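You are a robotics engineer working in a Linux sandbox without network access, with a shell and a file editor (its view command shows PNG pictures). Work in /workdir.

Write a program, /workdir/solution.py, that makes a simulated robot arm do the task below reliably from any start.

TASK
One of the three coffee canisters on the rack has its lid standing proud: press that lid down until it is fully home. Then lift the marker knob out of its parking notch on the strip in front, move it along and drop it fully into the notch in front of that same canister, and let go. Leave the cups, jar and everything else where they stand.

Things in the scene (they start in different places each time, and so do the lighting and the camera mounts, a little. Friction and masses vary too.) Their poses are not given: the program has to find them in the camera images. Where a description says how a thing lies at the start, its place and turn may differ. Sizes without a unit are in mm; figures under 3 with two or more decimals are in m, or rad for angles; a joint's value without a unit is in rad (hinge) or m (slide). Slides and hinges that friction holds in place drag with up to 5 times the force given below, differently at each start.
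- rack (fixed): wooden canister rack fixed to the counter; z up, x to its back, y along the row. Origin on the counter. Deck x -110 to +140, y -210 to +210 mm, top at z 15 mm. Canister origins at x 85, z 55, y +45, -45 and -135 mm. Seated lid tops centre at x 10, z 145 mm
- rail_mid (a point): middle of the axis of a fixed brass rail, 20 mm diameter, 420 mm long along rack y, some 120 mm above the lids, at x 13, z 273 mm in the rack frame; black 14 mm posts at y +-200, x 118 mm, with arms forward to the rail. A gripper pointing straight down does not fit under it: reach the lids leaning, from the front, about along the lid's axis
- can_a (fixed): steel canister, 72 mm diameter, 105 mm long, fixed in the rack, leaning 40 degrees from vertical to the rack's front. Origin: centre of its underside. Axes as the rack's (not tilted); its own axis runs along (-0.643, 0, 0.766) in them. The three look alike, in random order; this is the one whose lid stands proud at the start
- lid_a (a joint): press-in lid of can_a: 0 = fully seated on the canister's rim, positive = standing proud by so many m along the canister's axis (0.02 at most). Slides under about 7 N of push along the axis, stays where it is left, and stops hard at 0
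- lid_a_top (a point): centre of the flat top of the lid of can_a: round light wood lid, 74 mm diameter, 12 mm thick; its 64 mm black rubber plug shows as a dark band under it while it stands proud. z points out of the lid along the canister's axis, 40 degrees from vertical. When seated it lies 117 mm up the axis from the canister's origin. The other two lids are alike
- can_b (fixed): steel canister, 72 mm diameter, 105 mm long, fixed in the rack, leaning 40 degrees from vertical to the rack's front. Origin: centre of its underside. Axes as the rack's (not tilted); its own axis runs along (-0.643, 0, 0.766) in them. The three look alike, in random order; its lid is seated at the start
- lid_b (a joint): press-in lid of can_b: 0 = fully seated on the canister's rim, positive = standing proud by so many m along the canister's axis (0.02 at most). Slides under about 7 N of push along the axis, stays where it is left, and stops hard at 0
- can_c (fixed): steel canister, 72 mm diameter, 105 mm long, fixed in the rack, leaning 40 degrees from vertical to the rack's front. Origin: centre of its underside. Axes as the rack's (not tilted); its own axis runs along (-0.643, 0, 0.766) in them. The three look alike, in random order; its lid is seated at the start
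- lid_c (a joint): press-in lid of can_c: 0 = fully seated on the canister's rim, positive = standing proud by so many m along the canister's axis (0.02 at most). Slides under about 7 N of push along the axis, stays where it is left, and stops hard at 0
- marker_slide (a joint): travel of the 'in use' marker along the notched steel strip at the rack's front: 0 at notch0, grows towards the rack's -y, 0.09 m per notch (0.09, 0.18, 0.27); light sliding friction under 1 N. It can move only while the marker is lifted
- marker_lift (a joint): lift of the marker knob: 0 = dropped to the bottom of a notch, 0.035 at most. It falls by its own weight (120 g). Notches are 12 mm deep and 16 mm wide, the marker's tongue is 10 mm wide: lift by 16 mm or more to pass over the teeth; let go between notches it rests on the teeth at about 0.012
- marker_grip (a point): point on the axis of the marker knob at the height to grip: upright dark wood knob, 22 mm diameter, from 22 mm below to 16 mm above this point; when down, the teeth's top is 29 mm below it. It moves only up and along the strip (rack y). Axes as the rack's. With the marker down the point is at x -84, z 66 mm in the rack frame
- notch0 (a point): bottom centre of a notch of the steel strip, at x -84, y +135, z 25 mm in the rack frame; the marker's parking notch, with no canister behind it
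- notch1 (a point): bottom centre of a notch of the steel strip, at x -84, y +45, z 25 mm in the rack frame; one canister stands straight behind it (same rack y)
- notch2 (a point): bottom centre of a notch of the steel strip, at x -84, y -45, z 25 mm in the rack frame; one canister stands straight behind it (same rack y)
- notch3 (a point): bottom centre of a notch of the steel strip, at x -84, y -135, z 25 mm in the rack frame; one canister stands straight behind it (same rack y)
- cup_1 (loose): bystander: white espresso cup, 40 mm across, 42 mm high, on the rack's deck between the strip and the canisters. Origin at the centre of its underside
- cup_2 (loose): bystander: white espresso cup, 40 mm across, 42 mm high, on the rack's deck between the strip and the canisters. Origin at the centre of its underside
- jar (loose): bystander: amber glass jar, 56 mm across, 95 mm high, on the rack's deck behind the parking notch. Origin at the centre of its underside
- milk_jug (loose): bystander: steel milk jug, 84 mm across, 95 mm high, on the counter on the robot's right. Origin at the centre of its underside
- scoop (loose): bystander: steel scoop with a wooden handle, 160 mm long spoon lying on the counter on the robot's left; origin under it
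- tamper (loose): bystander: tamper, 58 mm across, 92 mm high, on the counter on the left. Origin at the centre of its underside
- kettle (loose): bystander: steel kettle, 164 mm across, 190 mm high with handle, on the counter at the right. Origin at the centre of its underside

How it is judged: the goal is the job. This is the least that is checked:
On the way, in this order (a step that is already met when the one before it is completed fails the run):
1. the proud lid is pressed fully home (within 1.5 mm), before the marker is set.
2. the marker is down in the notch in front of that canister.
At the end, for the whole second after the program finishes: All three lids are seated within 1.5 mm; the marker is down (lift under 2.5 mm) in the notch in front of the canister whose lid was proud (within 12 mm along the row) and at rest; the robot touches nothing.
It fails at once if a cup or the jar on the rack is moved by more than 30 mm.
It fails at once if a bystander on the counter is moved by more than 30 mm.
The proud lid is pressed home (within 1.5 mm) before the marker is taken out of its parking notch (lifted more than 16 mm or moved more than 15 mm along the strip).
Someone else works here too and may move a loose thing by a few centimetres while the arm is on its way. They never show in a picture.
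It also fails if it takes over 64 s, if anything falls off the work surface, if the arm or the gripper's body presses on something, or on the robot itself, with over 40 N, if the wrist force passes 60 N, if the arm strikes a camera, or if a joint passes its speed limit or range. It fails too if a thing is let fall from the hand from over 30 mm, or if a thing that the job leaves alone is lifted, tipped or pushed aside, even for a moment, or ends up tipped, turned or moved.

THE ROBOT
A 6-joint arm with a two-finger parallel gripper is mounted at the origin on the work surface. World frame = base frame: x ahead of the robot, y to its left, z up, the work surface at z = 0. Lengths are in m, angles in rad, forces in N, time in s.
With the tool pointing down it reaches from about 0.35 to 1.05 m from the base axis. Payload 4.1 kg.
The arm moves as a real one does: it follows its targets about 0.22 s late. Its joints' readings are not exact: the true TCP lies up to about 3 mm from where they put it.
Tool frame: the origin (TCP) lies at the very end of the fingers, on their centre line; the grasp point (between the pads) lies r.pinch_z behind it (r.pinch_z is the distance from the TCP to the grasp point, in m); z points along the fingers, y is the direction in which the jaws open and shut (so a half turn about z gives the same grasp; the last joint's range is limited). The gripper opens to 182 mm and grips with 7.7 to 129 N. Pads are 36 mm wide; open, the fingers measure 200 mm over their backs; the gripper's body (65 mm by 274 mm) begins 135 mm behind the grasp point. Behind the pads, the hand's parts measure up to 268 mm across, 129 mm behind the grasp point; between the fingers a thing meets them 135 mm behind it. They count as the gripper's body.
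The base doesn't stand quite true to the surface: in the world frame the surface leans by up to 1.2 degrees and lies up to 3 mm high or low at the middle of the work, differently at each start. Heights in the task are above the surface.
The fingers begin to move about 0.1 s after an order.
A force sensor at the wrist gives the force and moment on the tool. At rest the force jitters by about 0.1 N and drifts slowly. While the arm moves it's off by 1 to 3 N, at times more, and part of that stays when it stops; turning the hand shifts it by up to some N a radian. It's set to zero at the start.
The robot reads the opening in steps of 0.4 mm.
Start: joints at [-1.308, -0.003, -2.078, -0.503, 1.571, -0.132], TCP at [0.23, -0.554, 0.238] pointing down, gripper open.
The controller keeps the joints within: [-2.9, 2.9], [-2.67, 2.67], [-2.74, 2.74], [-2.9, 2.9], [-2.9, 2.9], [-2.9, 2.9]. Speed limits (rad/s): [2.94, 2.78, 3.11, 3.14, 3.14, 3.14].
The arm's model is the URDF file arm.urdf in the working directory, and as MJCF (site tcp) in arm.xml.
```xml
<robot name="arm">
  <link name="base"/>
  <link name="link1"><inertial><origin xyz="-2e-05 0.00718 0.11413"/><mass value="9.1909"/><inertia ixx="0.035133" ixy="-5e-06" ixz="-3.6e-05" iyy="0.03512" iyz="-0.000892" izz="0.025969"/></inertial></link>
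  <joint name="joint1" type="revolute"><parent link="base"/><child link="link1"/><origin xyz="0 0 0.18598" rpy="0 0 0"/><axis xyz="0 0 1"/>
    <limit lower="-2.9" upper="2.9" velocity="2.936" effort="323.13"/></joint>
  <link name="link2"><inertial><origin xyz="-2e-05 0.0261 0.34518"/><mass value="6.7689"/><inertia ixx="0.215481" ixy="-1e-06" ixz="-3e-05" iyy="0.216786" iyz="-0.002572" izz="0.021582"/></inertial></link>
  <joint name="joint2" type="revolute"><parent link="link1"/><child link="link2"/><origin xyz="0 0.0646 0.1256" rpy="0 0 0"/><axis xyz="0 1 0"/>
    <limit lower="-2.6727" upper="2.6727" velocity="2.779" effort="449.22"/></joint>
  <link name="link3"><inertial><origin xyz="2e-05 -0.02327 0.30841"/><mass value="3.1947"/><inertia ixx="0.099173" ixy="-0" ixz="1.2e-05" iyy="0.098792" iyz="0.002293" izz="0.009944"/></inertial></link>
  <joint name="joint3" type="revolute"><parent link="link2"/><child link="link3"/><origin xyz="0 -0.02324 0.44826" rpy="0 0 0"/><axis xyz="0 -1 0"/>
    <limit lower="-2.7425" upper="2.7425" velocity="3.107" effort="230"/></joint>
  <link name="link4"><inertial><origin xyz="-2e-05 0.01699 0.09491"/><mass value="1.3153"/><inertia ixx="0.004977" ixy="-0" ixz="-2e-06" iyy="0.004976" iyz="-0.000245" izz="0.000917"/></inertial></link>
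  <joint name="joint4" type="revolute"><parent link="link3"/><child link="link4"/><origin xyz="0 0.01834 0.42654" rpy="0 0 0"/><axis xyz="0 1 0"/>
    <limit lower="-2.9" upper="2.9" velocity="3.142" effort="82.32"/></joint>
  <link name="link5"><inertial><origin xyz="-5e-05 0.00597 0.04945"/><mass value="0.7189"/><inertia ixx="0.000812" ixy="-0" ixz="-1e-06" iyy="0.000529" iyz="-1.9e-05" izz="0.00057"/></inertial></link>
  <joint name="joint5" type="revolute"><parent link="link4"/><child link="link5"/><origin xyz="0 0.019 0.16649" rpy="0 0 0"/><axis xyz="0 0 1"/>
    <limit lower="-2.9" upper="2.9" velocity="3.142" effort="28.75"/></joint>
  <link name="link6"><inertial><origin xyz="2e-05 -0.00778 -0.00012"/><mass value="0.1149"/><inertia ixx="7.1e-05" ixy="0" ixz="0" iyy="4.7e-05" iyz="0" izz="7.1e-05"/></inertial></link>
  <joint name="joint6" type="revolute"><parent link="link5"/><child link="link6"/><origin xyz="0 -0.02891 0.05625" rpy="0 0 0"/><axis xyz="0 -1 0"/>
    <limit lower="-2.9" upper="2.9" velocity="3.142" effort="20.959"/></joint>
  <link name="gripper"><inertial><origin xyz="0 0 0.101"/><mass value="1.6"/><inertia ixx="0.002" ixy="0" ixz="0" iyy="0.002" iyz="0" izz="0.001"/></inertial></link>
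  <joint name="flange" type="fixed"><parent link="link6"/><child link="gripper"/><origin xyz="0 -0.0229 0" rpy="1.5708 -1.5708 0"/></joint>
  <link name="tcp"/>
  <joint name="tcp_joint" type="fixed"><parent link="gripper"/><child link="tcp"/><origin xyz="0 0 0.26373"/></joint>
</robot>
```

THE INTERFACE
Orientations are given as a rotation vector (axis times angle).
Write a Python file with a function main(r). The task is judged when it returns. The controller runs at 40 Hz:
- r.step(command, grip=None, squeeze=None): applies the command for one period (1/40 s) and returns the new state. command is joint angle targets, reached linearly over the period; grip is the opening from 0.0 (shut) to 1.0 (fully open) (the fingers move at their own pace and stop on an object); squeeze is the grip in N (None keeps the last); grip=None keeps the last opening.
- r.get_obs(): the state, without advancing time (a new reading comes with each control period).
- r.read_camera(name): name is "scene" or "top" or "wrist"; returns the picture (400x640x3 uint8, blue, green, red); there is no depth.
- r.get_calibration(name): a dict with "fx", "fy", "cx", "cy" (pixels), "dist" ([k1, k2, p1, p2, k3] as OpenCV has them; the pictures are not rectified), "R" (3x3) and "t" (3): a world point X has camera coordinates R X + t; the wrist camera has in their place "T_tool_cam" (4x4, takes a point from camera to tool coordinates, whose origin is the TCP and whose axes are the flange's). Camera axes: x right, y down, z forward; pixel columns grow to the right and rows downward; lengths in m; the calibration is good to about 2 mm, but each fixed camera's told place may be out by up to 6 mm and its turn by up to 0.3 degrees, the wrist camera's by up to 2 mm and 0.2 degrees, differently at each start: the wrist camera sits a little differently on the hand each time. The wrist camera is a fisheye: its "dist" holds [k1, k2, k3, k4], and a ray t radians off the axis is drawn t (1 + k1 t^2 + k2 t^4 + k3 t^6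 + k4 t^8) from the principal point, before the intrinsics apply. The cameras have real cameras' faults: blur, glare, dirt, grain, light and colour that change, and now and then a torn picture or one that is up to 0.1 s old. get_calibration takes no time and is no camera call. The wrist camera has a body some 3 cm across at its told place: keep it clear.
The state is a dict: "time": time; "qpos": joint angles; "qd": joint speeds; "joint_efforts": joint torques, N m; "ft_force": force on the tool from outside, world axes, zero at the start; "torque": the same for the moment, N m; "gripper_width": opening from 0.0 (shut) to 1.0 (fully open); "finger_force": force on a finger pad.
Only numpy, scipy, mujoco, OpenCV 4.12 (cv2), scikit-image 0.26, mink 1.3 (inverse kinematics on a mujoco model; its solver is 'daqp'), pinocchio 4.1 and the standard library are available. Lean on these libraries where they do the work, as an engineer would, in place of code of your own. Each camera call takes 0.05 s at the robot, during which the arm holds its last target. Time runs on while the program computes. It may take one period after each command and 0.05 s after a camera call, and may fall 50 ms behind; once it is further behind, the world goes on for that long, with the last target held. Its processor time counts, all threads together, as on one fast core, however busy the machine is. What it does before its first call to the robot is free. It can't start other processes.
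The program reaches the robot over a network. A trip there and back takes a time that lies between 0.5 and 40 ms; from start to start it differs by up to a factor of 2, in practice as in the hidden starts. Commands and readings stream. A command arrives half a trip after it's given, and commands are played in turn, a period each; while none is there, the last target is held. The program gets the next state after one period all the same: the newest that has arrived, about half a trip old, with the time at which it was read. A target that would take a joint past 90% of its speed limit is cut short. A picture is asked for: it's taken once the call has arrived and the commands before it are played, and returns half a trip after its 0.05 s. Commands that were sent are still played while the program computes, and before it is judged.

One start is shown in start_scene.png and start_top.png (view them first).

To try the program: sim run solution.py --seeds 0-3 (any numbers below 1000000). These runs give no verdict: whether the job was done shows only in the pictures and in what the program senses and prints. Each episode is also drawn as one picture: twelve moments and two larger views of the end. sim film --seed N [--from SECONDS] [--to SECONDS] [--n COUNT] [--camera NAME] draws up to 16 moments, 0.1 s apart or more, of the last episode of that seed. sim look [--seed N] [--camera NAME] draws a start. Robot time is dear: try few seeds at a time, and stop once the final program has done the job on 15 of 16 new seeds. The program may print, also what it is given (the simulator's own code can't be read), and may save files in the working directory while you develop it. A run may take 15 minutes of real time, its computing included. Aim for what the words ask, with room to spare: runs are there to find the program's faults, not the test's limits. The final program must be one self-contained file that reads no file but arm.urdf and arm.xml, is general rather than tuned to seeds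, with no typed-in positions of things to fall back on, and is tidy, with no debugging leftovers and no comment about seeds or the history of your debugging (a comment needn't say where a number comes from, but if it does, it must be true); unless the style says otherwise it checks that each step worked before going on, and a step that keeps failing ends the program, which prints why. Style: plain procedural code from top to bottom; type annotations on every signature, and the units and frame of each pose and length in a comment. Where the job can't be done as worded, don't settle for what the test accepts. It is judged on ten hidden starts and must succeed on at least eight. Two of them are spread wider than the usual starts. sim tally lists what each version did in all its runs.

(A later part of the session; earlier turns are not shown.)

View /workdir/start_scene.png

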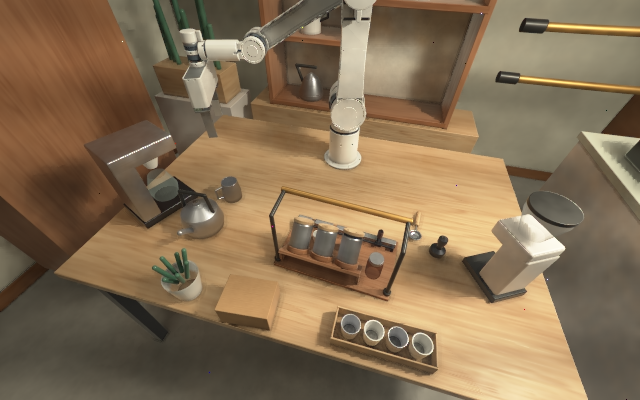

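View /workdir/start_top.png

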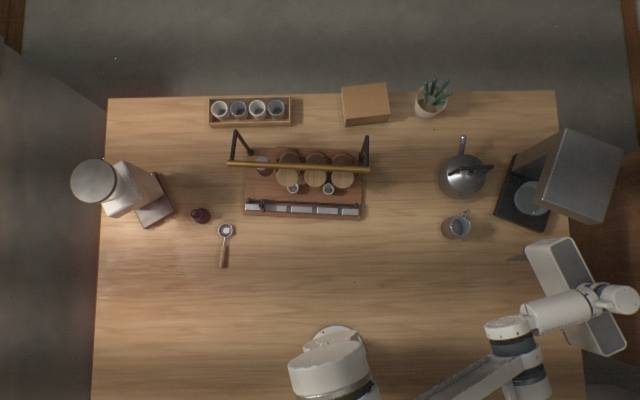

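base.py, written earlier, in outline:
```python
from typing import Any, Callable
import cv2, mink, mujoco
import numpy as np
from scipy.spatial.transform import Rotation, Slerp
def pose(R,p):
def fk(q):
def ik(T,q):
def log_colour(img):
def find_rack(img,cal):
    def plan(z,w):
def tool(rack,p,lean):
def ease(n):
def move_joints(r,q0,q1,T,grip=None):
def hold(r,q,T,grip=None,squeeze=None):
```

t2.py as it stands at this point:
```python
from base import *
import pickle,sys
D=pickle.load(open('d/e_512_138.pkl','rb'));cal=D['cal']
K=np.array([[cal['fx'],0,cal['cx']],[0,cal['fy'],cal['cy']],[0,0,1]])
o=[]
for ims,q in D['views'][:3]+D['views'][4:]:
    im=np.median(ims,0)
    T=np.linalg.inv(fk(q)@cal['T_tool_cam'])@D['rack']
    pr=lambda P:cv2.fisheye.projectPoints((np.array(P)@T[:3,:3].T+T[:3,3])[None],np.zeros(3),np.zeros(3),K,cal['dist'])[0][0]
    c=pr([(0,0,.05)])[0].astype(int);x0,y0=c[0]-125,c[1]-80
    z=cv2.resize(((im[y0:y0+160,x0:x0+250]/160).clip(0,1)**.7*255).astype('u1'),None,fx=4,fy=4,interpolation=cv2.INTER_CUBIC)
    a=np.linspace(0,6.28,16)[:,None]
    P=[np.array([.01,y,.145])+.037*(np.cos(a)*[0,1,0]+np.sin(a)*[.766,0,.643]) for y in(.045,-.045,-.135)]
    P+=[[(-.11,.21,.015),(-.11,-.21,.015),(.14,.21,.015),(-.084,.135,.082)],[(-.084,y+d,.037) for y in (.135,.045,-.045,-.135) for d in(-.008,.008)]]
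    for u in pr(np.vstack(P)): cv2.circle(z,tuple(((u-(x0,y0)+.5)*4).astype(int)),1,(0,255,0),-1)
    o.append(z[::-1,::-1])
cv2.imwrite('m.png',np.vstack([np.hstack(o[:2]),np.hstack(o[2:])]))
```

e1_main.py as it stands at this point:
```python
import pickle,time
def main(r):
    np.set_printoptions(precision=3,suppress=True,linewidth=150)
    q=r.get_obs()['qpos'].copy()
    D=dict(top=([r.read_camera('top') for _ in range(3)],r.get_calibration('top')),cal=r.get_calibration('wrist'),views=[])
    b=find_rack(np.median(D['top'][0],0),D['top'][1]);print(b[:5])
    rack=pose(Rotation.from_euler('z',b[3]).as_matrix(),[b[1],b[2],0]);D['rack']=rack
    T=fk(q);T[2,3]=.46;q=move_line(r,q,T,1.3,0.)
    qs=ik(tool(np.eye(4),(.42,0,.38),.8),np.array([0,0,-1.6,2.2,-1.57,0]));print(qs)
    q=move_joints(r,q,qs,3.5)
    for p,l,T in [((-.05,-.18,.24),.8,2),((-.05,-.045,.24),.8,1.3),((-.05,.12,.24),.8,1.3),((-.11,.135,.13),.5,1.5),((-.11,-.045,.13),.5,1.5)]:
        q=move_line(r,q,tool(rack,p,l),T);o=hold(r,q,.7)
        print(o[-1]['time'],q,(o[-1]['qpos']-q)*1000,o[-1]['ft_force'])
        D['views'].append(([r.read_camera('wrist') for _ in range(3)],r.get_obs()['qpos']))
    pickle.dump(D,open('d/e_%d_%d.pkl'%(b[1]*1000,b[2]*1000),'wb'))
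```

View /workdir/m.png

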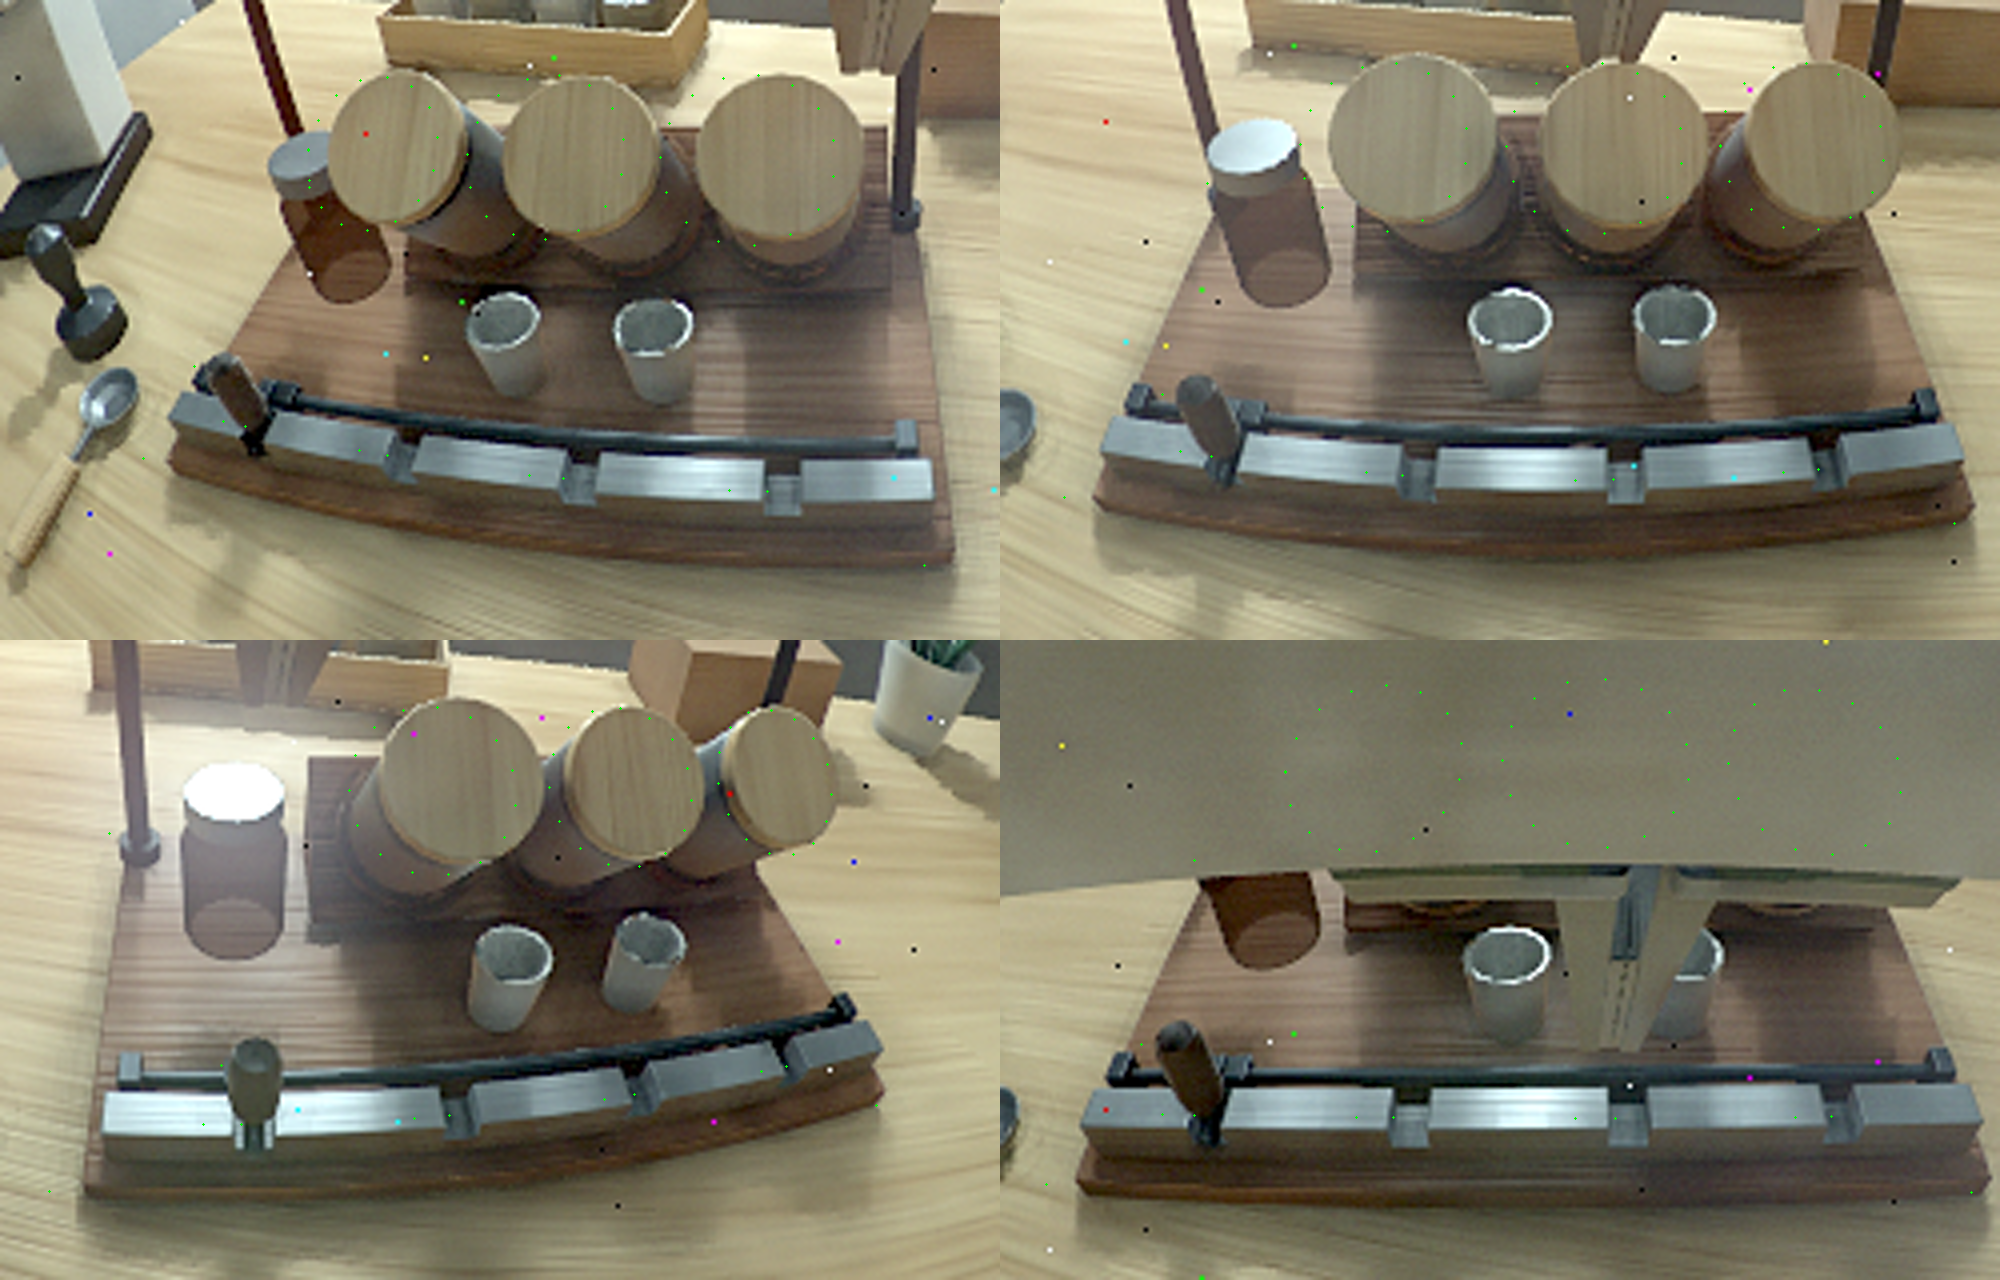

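```bash
cd /workdir; cat > vis.py <<'E'
from base import *
from scipy.optimize import least_squares
LID_AXIS=np.array([-np.sin(np.radians(40)),0,np.cos(np.radians(40))])
ROW=np.array([0,1.,0]);LID_UP=np.cross(ROW,LID_AXIS)
NOTCH_Y=np.array([.135,.045,-.045,-.135])
G=dict(hw=.013,end=.2)
def project(P,cal):
    K=np.array([[cal['fx'],0,cal['cx']],[0,cal['fy'],cal['cy']],[0,0,1]])
    return cv2.fisheye.distortPoints((P[:,:2]/P[:,2:])[None],K,cal['dist'])[0]
def apply(T,P): return P@T[:3,:3].T+T[:3,3]
def segment(a,b,n):
    a,b=np.array(a),np.array(b);s=(np.arange(n)[:,None]+1)/(n+1)
    return np.c_[a+s*(b-a),np.tile((b-a)/np.linalg.norm(b-a),(n,1)),np.full(n,3)]
def outline(eye):
    rows=[]
    a=np.linspace(0,2*np.pi,60,endpoint=False)[:,None]
    rad=np.cos(a)*ROW+np.sin(a)*LID_UP
    for i,y in enumerate(NOTCH_Y[1:]):
        P=np.array([.0098,y,.1446])+.037*rad
        P-=.012*LID_AXIS*(((eye-P)*rad).sum(1)>0)[:,None]
        rows.append(np.c_[P,np.cross(LID_AXIS,rad),np.full(len(P),i)])
    x0,x1=-.084-G['hw'],-.084+G['hw']
    for ya,yb in zip(np.r_[G['end'],NOTCH_Y-.008],np.r_[NOTCH_Y+.008,-G['end']]):
        for x in (x0,x1): rows.append(segment((x,ya,.037),(x,yb,.037),8))
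        for y in (ya,yb): rows.append(segment((x0,y,.037),(x1,y,.037),5))
    rows.append(segment((-.11,.21,0),(-.11,-.21,0),30))
    for y in (.21,-.21): rows.append(segment((-.11,y,.015),(.09,y,.015),15))
    for y in (.2,-.2):
        side=np.cross(eye-(.118,y,0),(0,0,1));side*=.007/np.linalg.norm(side)
        for s in (side,-side): rows.append(segment((.118,y,.03)+s,(.118,y,.12)+s,8))
    return np.vstack(rows)
def nudge(d): return pose(Rotation.from_rotvec(d[3:6]).as_matrix(),d[:3])
def pixels(M,T,h,cal,step=0.):
    P=M[:,:3]+np.r_[h,0][M[:,6].astype(int),None]*LID_AXIS+step*M[:,3:6]
    return project(apply(T,P),cal)
def normals(M,T,h,cal):
    uv=pixels(M,T,h,cal);t=pixels(M,T,h,cal,1e-4)-uv
    return uv,t[:,::-1]*[1,-1]/np.linalg.norm(t,axis=1,keepdims=True)
def edge_profile(img,uv,n,offs):
    def at(o):
        return cv2.remap(img,(uv[:,None]+o[None,:,None]*n[:,None]).astype('f4'),None,cv2.INTER_LINEAR,borderMode=cv2.BORDER_REPLICATE)
    a,b=at(offs-.75),at(offs+.75)
    return np.linalg.norm(a-b,axis=2),(a+b).mean(2)/2+10
def contrast(img,uv,n,offs):
    d,m=edge_profile(img,uv,n,offs);c=d/m
    return c/(c+.25)
def search(views,rack,cal):
    g=np.arange(-.03,.0301,.002)
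    grid=np.stack(np.meshgrid(g,g,np.radians(np.arange(-4,4.1,.8)),indexing='ij'),-1).reshape(-1,3).astype('f4')
    score=np.zeros(len(grid));offs=np.arange(-45,46.);h=np.zeros(3)
    for img,cam in views:
        T=np.linalg.inv(cam)@rack;M=outline(np.linalg.inv(T)[:3,3])
        uv,n=normals(M,T,h,cal)
        ...
E
python3 - <<'E'
s=open('/workdir/vis.py').read()
s=s[:s.index('def search')]+'''
def gradients(img):
    s=cv2.GaussianBlur(img,(0,0),1.0);m=cv2.GaussianBlur(img.mean(2),(0,0),2)+10
    gx,gy=cv2.Sobel(s,-1,1,0,scale=1/8),cv2.Sobel(s,-1,0,1,scale=1/8)
    J=np.stack([(gx*gx).sum(2),2*(gx*gy).sum(2),(gy*gy).sum(2)],-1)/m[...,None]**2
    return J/(J[...,:1]+J[...,2:]+.08**2)
def support(J,uv,n):
    S=cv2.remap(J,uv.astype('f4'),None,cv2.INTER_LINEAR)
    return np.einsum('kni,ni->kn',S,np.c_[n[:,0]**2,n[:,0]*n[:,1],n[:,1]**2].astype('f4'))
def search(views,rack,cal):
    g=np.arange(-.03,.0301,.003)
    grid=np.stack(np.meshgrid(g,g,np.radians(np.arange(-4,4.1,1)),indexing='ij'),-1).reshape(-1,3)
    steps=np.eye(6)[[0,1,5]];score=np.zeros(len(grid));h=np.zeros(3)
    for img,cam in views:
        T=np.linalg.inv(cam)@rack;M=outline(np.linalg.inv(T)[:3,3])[::2]
        uv,n=normals(M,T,h,cal)
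        slope=np.array([(pixels(M,T@nudge(s*1e-3),h,cal)-uv)/1e-3 for s in steps])
        score+=support(gradients(img),uv+np.tensordot(grid,slope,1),n).mean(1)
    return rack@nudge(grid[score.argmax()]@steps)
def scan_lids(views,rack,cal):
    hs=np.arange(-.004,.0241,.001);score=np.zeros((len(hs),3))
    for img,cam in views:
        T=np.linalg.inv(cam)@rack;M=outline(np.linalg.inv(T)[:3,3])[:180]
        uv,n=normals(M,T,np.zeros(3),cal)
        score+=support(gradients(img),np.array([pixels(M,T,np.full(3,h),cal) for h in hs]),n).reshape(len(hs),3,-1).mean(2)
    return hs[score.argmax(0)]
def refine(views,rack,h,cal,reaches,dbg=None):
    Ms=[outline(apply(np.linalg.inv(rack),cam[:3,3])) for _,cam in views]
    def frames(p): return [nudge(np.r_[0,0,0,p[9+3*i:12+3*i]])@np.linalg.inv(cam)@rack@nudge(p) for i,(_,cam) in enumerate(views)]
    def resid(p,obs):
        return np.concatenate([w*((pixels(M,T,p[6:9],cal)-e)*n).sum(1) for M,T,(e,n,w) in zip(Ms,frames(p),obs)]+[p[9:]/.003,p[:3]/.03,p[3:6]/.05])
    p=np.r_[np.zeros(6),h,np.zeros(3*len(views))]
    for reach in reaches:
        offs=np.arange(-reach,reach+.01,.1);obs=[]
        for (img,_),M,T in zip(views,Ms,frames(p)):
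            uv,n=normals(M,T,p[6:9],cal)
            d,m=edge_profile(cv2.GaussianBlur(img,(0,0),.7),uv,n,offs)
            peak=np.zeros_like(d);peak[:,1:-1]=d[:,1:-1]*((d[:,1:-1]>d[:,:-2])&(d[:,1:-1]>=d[:,2:]))
            k=(peak*np.exp(-(offs/reach)**2)).argmax(1);i=np.arange(len(k));c=peak[i,k]/m[i,k]
            obs.append((uv+offs[k,None]*n,n,c/(c+.1)))
        p=least_squares(resid,p,args=(obs,),loss='cauchy',f_scale=reach/6,x_scale=.002,max_nfev=4).x
    r=[((pixels(M,T,p[6:9],cal)-e)*n).sum(1) for M,T,(e,n,w) in zip(Ms,frames(p),obs)]
    good=np.mean((abs(np.concatenate(r))<.8)&(np.concatenate([o[2] for o in obs])>.3))
    if dbg is not None: dbg.update(uv=[pixels(M,T,p[6:9],cal) for M,T in zip(Ms,frames(p))],obs=obs,p=p,r=r,M=Ms)
    return rack@nudge(p),p[6:9],good
'''
open('/workdir/vis.py','w').write(s)
E
cat > t3.py <<'E'
from vis import *
import pickle,time
np.set_printoptions(precision=2,suppress=True,linewidth=150)
def draw(views,dbg):
    o=[]
    for (im,_),uv,ob in zip(views,dbg['uv'],dbg['obs']):
        c=((uv.min(0)+uv.max(0))/2).astype(int);x0,y0=c[0]-120,c[1]-80
        z=cv2.resize(((im[y0:y0+160,x0:x0+240]/160).clip(0,1)**.7*255).astype('u1'),None,fx=4,fy=4,interpolation=cv2.INTER_CUBIC)
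        for u in ob[0][ob[2]>.3]: cv2.circle(z,tuple(((u-(x0,y0)+.5)*4).astype(int)),1,(0,0,255),-1)
        for u in uv: cv2.circle(z,tuple(((u-(x0,y0)+.5)*4).astype(int)),1,(0,255,0),-1)
        o.append(z[::-1,::-1])
    return np.hstack(o)
if __name__=='__main__':
  D=pickle.load(open('d/e_512_138.pkl','rb'));cal=D['cal']
  V=[(np.median(i,0).astype('f4'),fk(q)@cal['T_tool_cam']) for i,q in D['views']]
  for views in (V[:3],[V[0],V[2]]):
    t=time.time();rack=search(views,D['rack'],cal);print(time.time()-t,rack[:3,3]*1e3)
    h=scan_lids(views,rack,cal);print(h*1e3);dbg={}
    rack,h,good=refine(views,rack,h,cal,(4,3,2,1.5),dbg);print(time.time()-t,rack[:3,3]*1e3,Rotation.from_matrix(rack[:3,:3]).as_rotvec(degrees=True),h*1e3,good,dbg['p'][9:]*1e3)
  cv2.imwrite('m.png',draw(views,dbg))
E
OMP_NUM_THREADS=1 python3 t3.py
```

View /workdir/m.png

```text
0.13079214096069336 [519.99 127.22   0.  ]
[ 7. -3. -2.]
0.31446170806884766 [518.53 128.42  -3.19] [-0.08  1.84 10.76] [10.97  1.4   1.97] 0.7288557213930348 [ 1.34 -6.07 -1.65 -0.75 -6.29  0.61  0.08 -4.9  -0.22]
0.0728912353515625 [519.99 127.22   0.  ]
[ 7. -3. -2.]
0.19098615646362305 [518.63 128.53  -3.33] [-0.16  1.9  10.77] [11.73  2.42  2.57] 0.7475124378109452 [ 2.63 -7.1  -0.16  0.46 -5.11 -0.13]
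```

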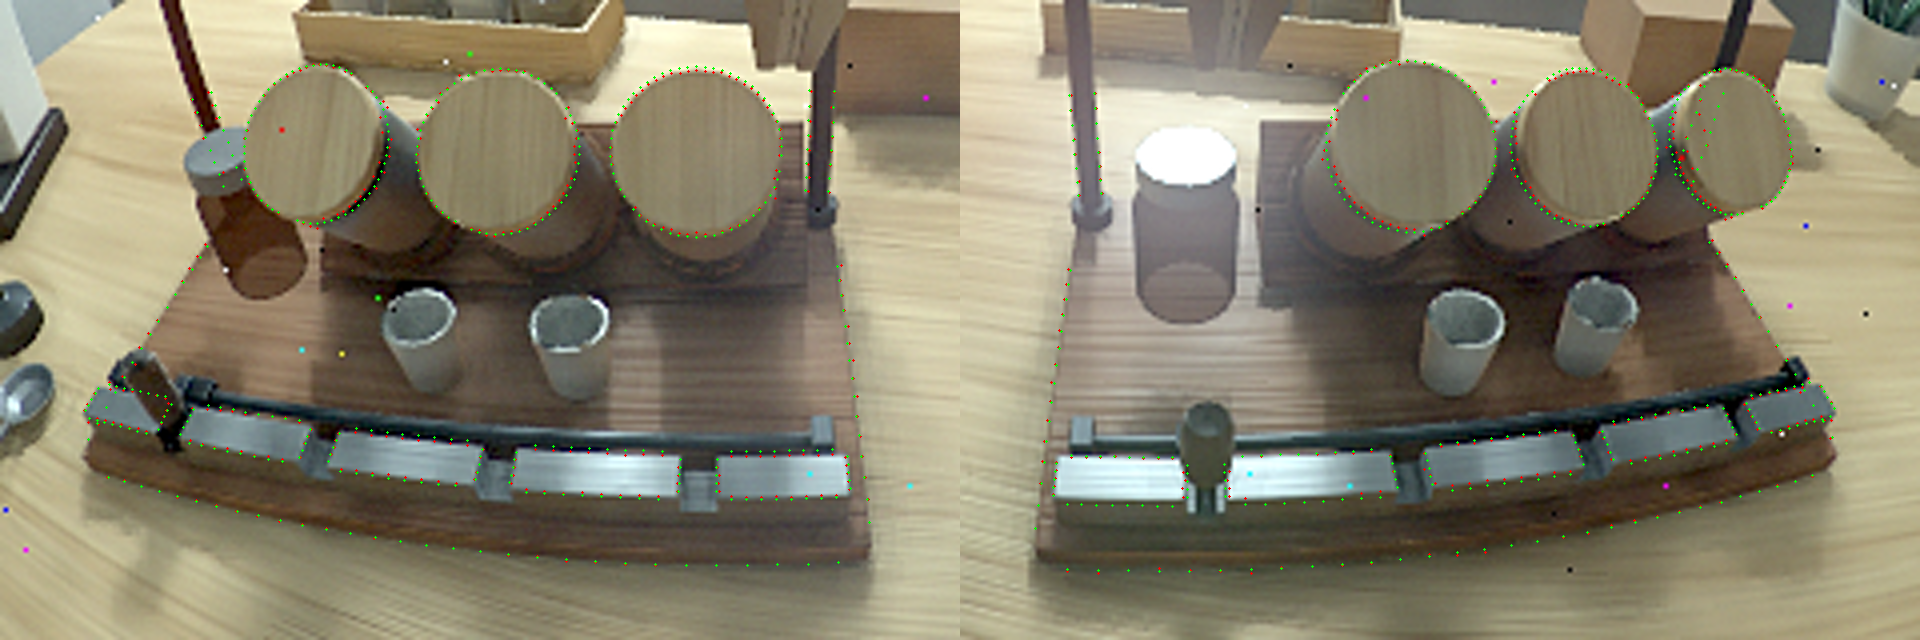

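```bash
cd /workdir; python3 -c "
import cv2,numpy as np,pickle
D=pickle.load(open('d/e_512_138.pkl','rb'))
f=lambda im,x,y:cv2.resize(((im[y:y+70,x:x+100]/130).clip(0,1)**.7*255).astype('u1'),None,fx=9,fy=9,interpolation=cv2.INTER_CUBIC)[::-1,::-1]
V=[np.mean(v[0],0) for v in D['views']]
cv2.imwrite('m.png',np.vstack([np.hstack([f(V[3],270,155),f(V[4],205,155)]),np.hstack([f(V[0],360,145),f(V[2],160,150)])]))"
```

View /workdir/m.png

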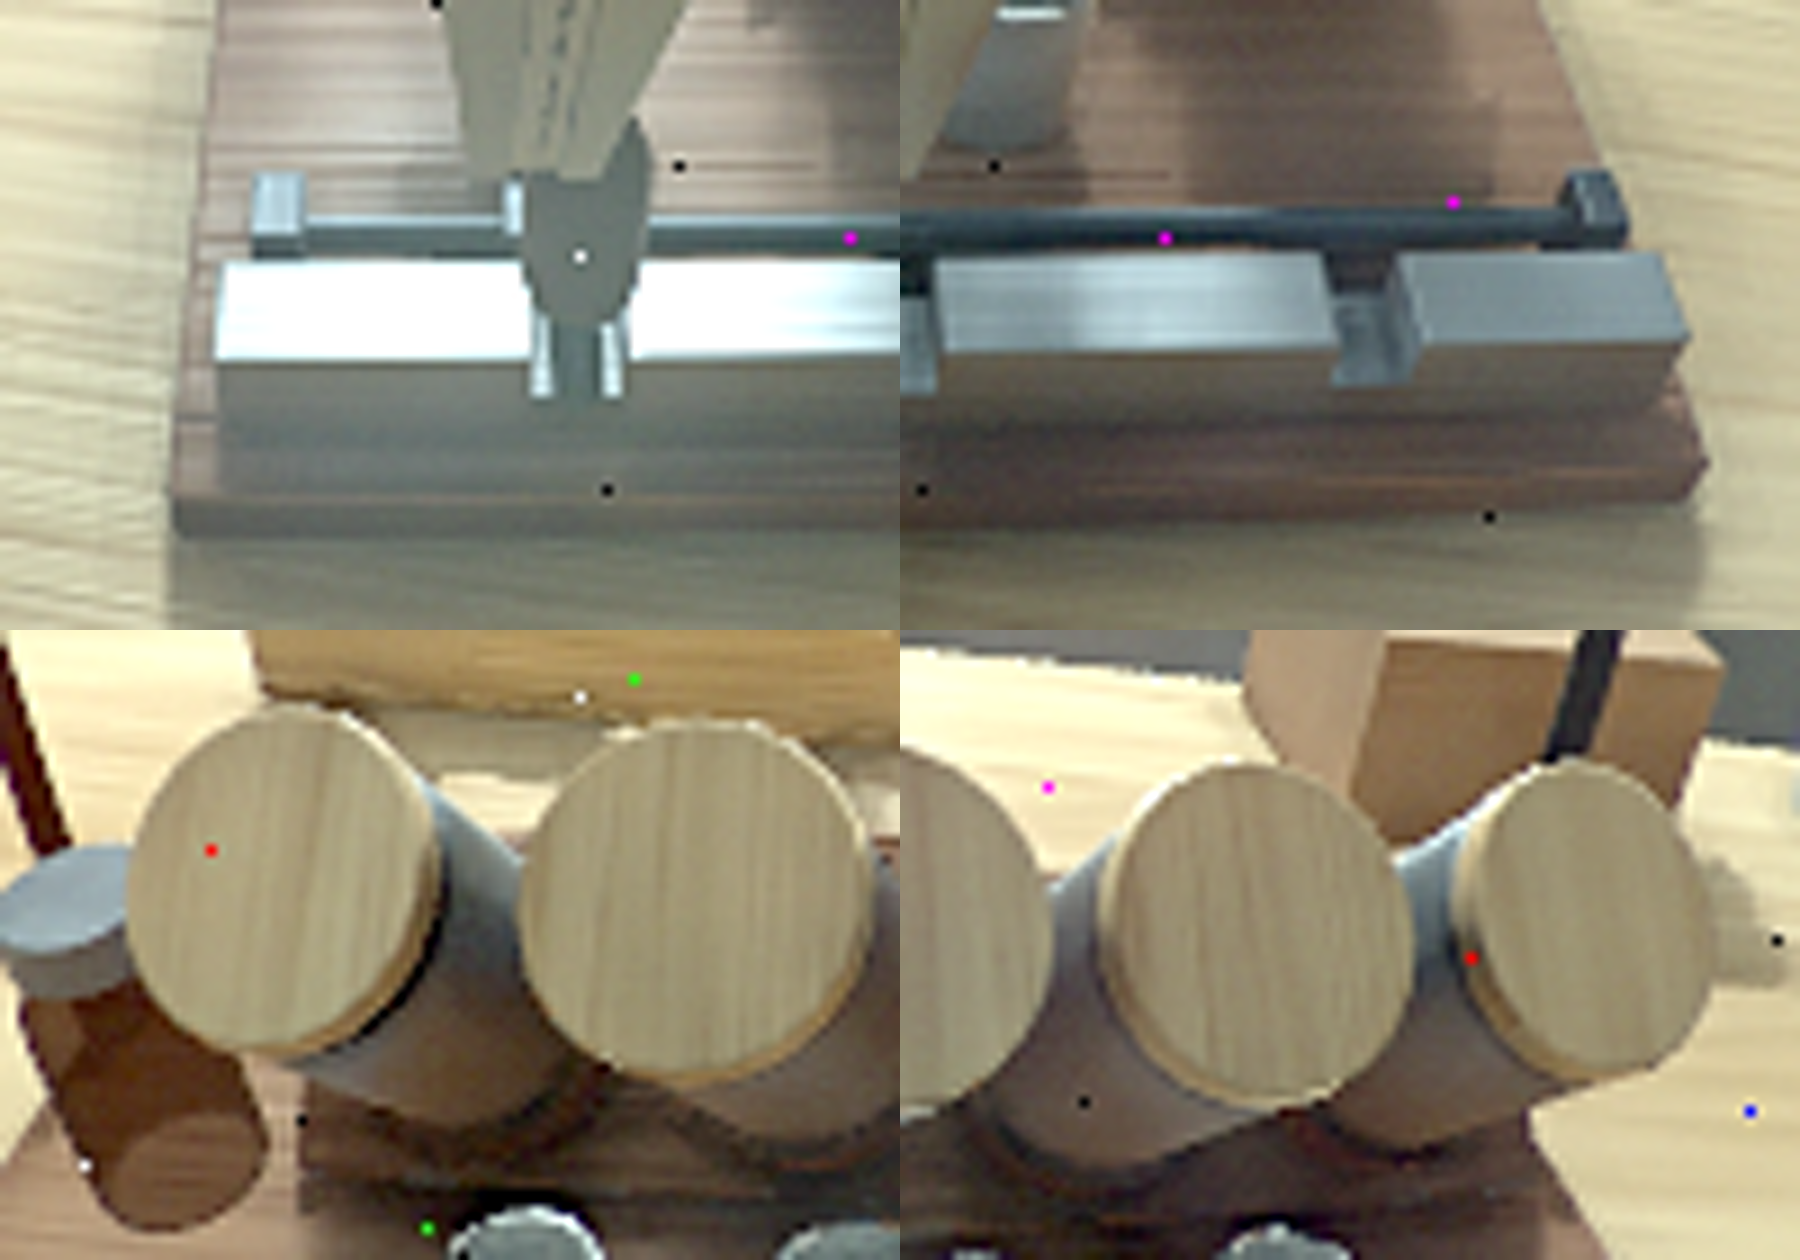

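```bash
cd /workdir; cat > t4.py <<'E'
from t3 import *
D=pickle.load(open('d/e_512_138.pkl','rb'));cal=D['cal']
V=[(np.median(i,0).astype('f4'),fk(q)@cal['T_tool_cam']) for i,q in D['views']]
views=V[:3]
for hw in (.011,.012,.013,.014,.015):
  G['hw']=hw
  for z in (0,.004,.008):
    r0=D['rack'].copy();r0[2,3]=z
    rack=search(views,r0,cal);h=scan_lids(views,rack,cal);dbg={}
    rack,h,good=refine(views,rack,h,cal,(6,4,4,3,3,2,1.5),dbg);print(hw,rack[:3,3]*1e3,Rotation.from_matrix(rack[:3,:3]).as_rotvec(degrees=True),h*1e3,round(good,2),dbg['p'][9:]*1e3)
  for r in dbg['r'][1:2]:
    t=r[180:310].reshape(5,26);print('   ',np.median(r[:180]).round(2),np.median(t[:,:8]).round(2),np.median(t[:,8:16]).round(2),np.median(t[:,16:21],1),np.median(t[:,21:],1),np.median(r[310:340]).round(2),np.median(r[340:370].reshape(2,-1),1),np.median(r[370:].reshape(4,-1),1))
  if hw==.012: cv2.imwrite('m.png',draw(views[:2],dbg))
E
OMP_NUM_THREADS=1 python3 t4.py
```

```text
0.011 [519.01 126.41  -2.11] [-0.09  1.36 10.41] [ 9.26 -0.06  0.71] 0.81 [ 1.44 -1.67 -2.81  0.1  -0.82 -0.86 -0.72 -0.14  0.12]
0.011 [519.   126.44  -2.1 ] [-0.08  1.33 10.4 ] [ 9.27 -0.06  0.71] 0.8 [ 1.11 -1.57 -3.22  0.05 -0.86 -1.02 -0.88 -0.14  0.07]
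0.011 [519.01 126.46  -2.11] [-0.08  1.36 10.42] [9.3  0.18 0.78] 0.81 [ 1.41 -1.72 -2.97  0.08 -1.   -0.78 -0.71 -0.17  0.12]
    -0.09 0.02 0.03 [-0.15  0.54  0.43  0.22 -0.09] [-0.06 -0.07 -0.58 -0.09  0.21] 0.03 [0.17 0.08] [-0.13 -0.13 -0.04  0.01]
0.012 [518.83 126.43  -3.09] [-0.16  1.88 10.45] [10.62  1.35  2.33] 0.79 [ 0.65 -1.43 -2.92 -0.04 -1.36 -0.23 -0.39 -0.47 -0.12]
0.012 [518.89 126.52  -2.96] [-0.15  1.79 10.45] [10.6   1.19  2.07] 0.79 [ 0.39 -1.48 -3.33 -0.1  -1.57 -0.17 -0.2  -0.61 -0.13]
0.012 [518.98 126.43  -2.99] [-0.15  1.77 10.44] [10.45  1.16  2.21] 0.79 [ 0.49 -1.27 -3.21 -0.08 -1.23 -0.27 -0.29 -0.36 -0.07]
    -0.08 -0.27 0.46 [-0.1   0.41  0.41  0.2  -0.41] [ 0.2  -0.09 -0.6  -0.02  0.27] 0.13 [0.04 0.16] [-0.16 -0.12  0.16  0.22]
0.013 [518.38 128.54  -3.18] [-0.07  1.9  10.79] [11.05  1.27  2.09] 0.71 [ 0.91 -6.33 -2.15 -0.72 -6.55  0.45  0.04 -5.21 -0.17]
0.013 [518.43 128.22  -3.15] [-0.07  1.89 10.73] [10.97  1.11  2.08] 0.72 [ 0.67 -5.43 -2.58 -0.69 -5.77  0.51  0.02 -4.44 -0.32]
0.013 [518.34 128.55  -3.11] [-0.06  1.89 10.76] [10.99  1.12  2.07] 0.72 [ 0.65 -6.18 -2.74 -0.69 -6.43  0.33  0.02 -5.14 -0.17]
    -0.13 -0.66 0.97 [-0.19  0.33  0.42  0.   -0.23] [-0.08 -0.07 -0.59 -0.03  0.25] 0.17 [-0.02  0.19] [-0.19 -0.15  0.27  0.33]
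0.014 [518.37 128.76  -2.82] [-0.03  1.71 10.8 ] [10.59  0.58  1.51] 0.64 [ 0.56 -6.67 -3.15 -0.39 -7.15  0.5  -0.03 -5.52 -0.32]
0.014 [518.49 128.23  -2.75] [-0.08  1.69 10.74] [10.49  0.66  1.42] 0.63 [ 0.78 -5.63 -2.86 -0.4  -5.87  0.35 -0.04 -4.29 -0.2 ]
0.014 [518.49 128.61  -2.81] [-0.05  1.68 10.81] [10.62  0.76  1.53] 0.63 [ 1.03 -6.51 -2.49 -0.48 -6.77  0.59  0.01 -5.28 -0.23]
    -0.12 -1.07 1.43 [-0.23  0.36  0.28  0.07 -0.45] [ 0.06 -0.02 -0.43 -0.04  0.25] 0.15 [-0.   0.1] [-0.11 -0.08  0.27  0.3 ]
0.015 [518.56 127.86  -2.58] [-0.08  1.62 10.66] [10.22  0.29  1.3 ] 0.62 [ 0.34 -4.68 -3.81 -0.17 -5.04  0.16 -0.09 -3.53 -0.17]
0.015 [518.9  127.51  -2.53] [-0.09  1.49 10.63] [10.02  0.31  1.22] 0.62 [ 0.74 -3.74 -3.4  -0.37 -3.93  0.02 -0.06 -2.73 -0.06]
0.015 [518.66 127.91  -2.61] [-0.09  1.55 10.66] [10.1   0.05  1.36] 0.62 [ 0.58 -4.8  -3.3  -0.53 -4.92  0.15  0.   -3.78 -0.08]
    -0.12 1.55 1.58 [-0.09  0.42  0.42  0.1  -0.11] [ 0.11 -0.08 -0.59 -0.1   0.18] 0.16 [0.07 0.06] [-0.02  0.02 -0.31  0.3 ]
```

```bash
cd /workdir; sed -i 's/hw=.013/hw=.011/' vis.py; cat > e2_main.py <<'E'
import pickle,time
LOG=[]
def creep(r,q,d,dist,v,lim,f0,tag):
    T=fk(q)
    for i in range(int(dist/v/DT)):
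        T[:3,3]+=d*v*DT;q=ik(T,q);o=r.step(q);LOG.append((tag,q,o))
        if -(o['ft_force']-f0)@d>lim: print(tag,'hit',i*v*DT);break
    for _ in range(20): LOG.append((tag,q,r.step(q)))
    return q
def zero(r,q): return np.mean([o['ft_force'] for o in hold(r,q,.7)[-8:]],0)
def main(r):
    np.set_printoptions(precision=3,suppress=True,linewidth=150)
    q=r.get_obs()['qpos'].copy();cal=r.get_calibration('wrist')
    D=dict(top=([r.read_camera('top') for _ in range(3)],r.get_calibration('top')),cal=cal,views=[],log=LOG)
    b=find_rack(np.median(D['top'][0],0),D['top'][1]);print(b[:5])
    rack=pose(Rotation.from_euler('z',b[3]).as_matrix(),[b[1],b[2],0]);D['rack']=rack
    T=fk(q);T[2,3]=.46;q=move_line(r,q,T,1.3,0.)
    qs=ik(tool(np.eye(4),(.42,0,.38),.8),np.array([0,0,-1.6,2.2,-1.57,0]))
    q=move_joints(r,q,qs,3.)
    def look(q,rack):
        for p,l,T in [((-.05,-.18,.24),.8,1.5),((-.05,.12,.24),.8,1.6)]:
            q=move_line(r,q,tool(rack,p,l),T);o=hold(r,q,.6)
            D['views'].append(([r.read_camera('wrist') for _ in range(3)],r.get_obs()['qpos']))
        V=[(np.median(i,0).astype('f4'),fk(q)@cal['T_tool_cam']) for i,q in D['views'][-2:]]
        rack=search(V,rack,cal);rack,h,g=refine(V,rack,scan_lids(V,rack,cal),cal,(4,3,2,1.5));print(rack[:3,3],h*1e3,g)
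        return q,rack,h
    q,rack,h=look(q,rack);k=h.argmax();D['fit']=rack,h
    top=np.array([.0098,NOTCH_Y[k+1],.1446])
    q=move_line(r,q,tool(rack,top+.05*LID_AXIS,.698),1.5)
    q=move_line(r,q,tool(rack,top+(h[k]+.006)*LID_AXIS,.698),.8)
    f0=zero(r,q);d=-rack[:3,:3]@LID_AXIS
    q=creep(r,q,d,h[k]+.003,.005,36,f0,'fast')
    q=creep(r,q,d,.008,.0015,38,f0,'slow')
    q=creep(r,q,-d,.004,.005,100,f0,'back')
    q=move_line(r,q,tool(rack,top+.05*LID_AXIS,.698),.8)
    q,_,h=look(q,rack)
    g=np.array([-.084,.135,.068])+.0115*np.array([np.sin(.45),0,-np.cos(.45)])
    q=move_line(r,q,tool(rack,g+(-.02,0,.06),.45),1.5,.3)
    q=move_line(r,q,tool(rack,g,.45),1.)
    f0=zero(r,q)
    for _ in range(50): LOG.append(('grip',q,r.step(q,0.,20)))
    D['views'].append(([r.read_camera('wrist') for _ in range(3)],r.get_obs()['qpos']))
    X,Y,Z=rack[:3,:3].T
    q=creep(r,q,Z,.004,.008,12,f0,'lift')
    q=creep(r,q,-Y,.008,.003,8,f0,'-y')
    q=creep(r,q,Y,.011,.003,8,f0,'+y')
    q=creep(r,q,-Y,.003,.003,8,f0,'-y2')
    q=creep(r,q,-Z,.008,.004,5,f0,'down')
    for _ in range(30): LOG.append(('open',q,r.step(q,.3)))
    pickle.dump(D,open('d/e_%d_%d.pkl'%(b[1]*1000,b[2]*1000),'wb'))
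E
(cat base.py; tail -n +2 vis.py; cat e2_main.py) > e2.py; sim run e2.py --seeds 2-3; ls d; python3 -c "import matplotlib"
```

```text
seed 2: ran (44.19 s, 1.13 s of it while the program computed)
  peaks (forces smoothed over 0.04 s; joint_speed as a share of its limit): {'wrist_N': 45.69, 'joint_speed': 0.67}
  printed:
    (np.float32(0.24685186), np.float64(0.5680000000000003), np.float64(0.07400000000000062), np.float64(-0.17453292519943295), [np.float32(0.15510999), np.float32(0.29384208), np.float32(0.33003157)])
    [ 0.564  0.072 -0.001] [-1.341  7.635 -3.676] 0.8084577114427861
    slow hit 0.0033000000000000004
    [ 0.563  0.072 -0.001] [-0.49  -1.153 -1.386] 0.7922885572139303
    down hit 0.006200000000000001
seed 3: ran (43.93 s, 1.02 s of it while the program computed)
  peaks (forces smoothed over 0.04 s; joint_speed as a share of its limit): {'wrist_N': 44.43, 'joint_speed': 0.67}
  printed:
    (np.float32(0.26244584), np.float64(0.5480000000000003), np.float64(-0.12199999999999955), np.float64(0.03490658503988659), [np.float32(0.20792994), np.float32(0.22999336), np.float32(0.3779957)])
    [ 0.552 -0.115 -0.005] [-0.26  -0.05  12.818] 0.8146766169154229
    slow hit 0.0035250000000000004
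    [ 0.554 -0.115 -0.004] [-0.616 -0.072  1.005] 0.8296019900497512
    -y hit 0.005850000000000001
    +y hit 0.0075
seed 2 drawn, picture: /workdir/pics/film_5_2.png
seed 3 drawn, picture: /workdir/pics/film_5_3.png
2 run
e_512_138.pkl
e_548_-121.pkl
e_568_74.pkl
s_1799213605080.pkl
s_1799213605159.pkl
Traceback (most recent call last):
  File "<string>", line 1, in <module>
    import matplotlib
ModuleNotFoundError: No module named 'matplotlib'
```

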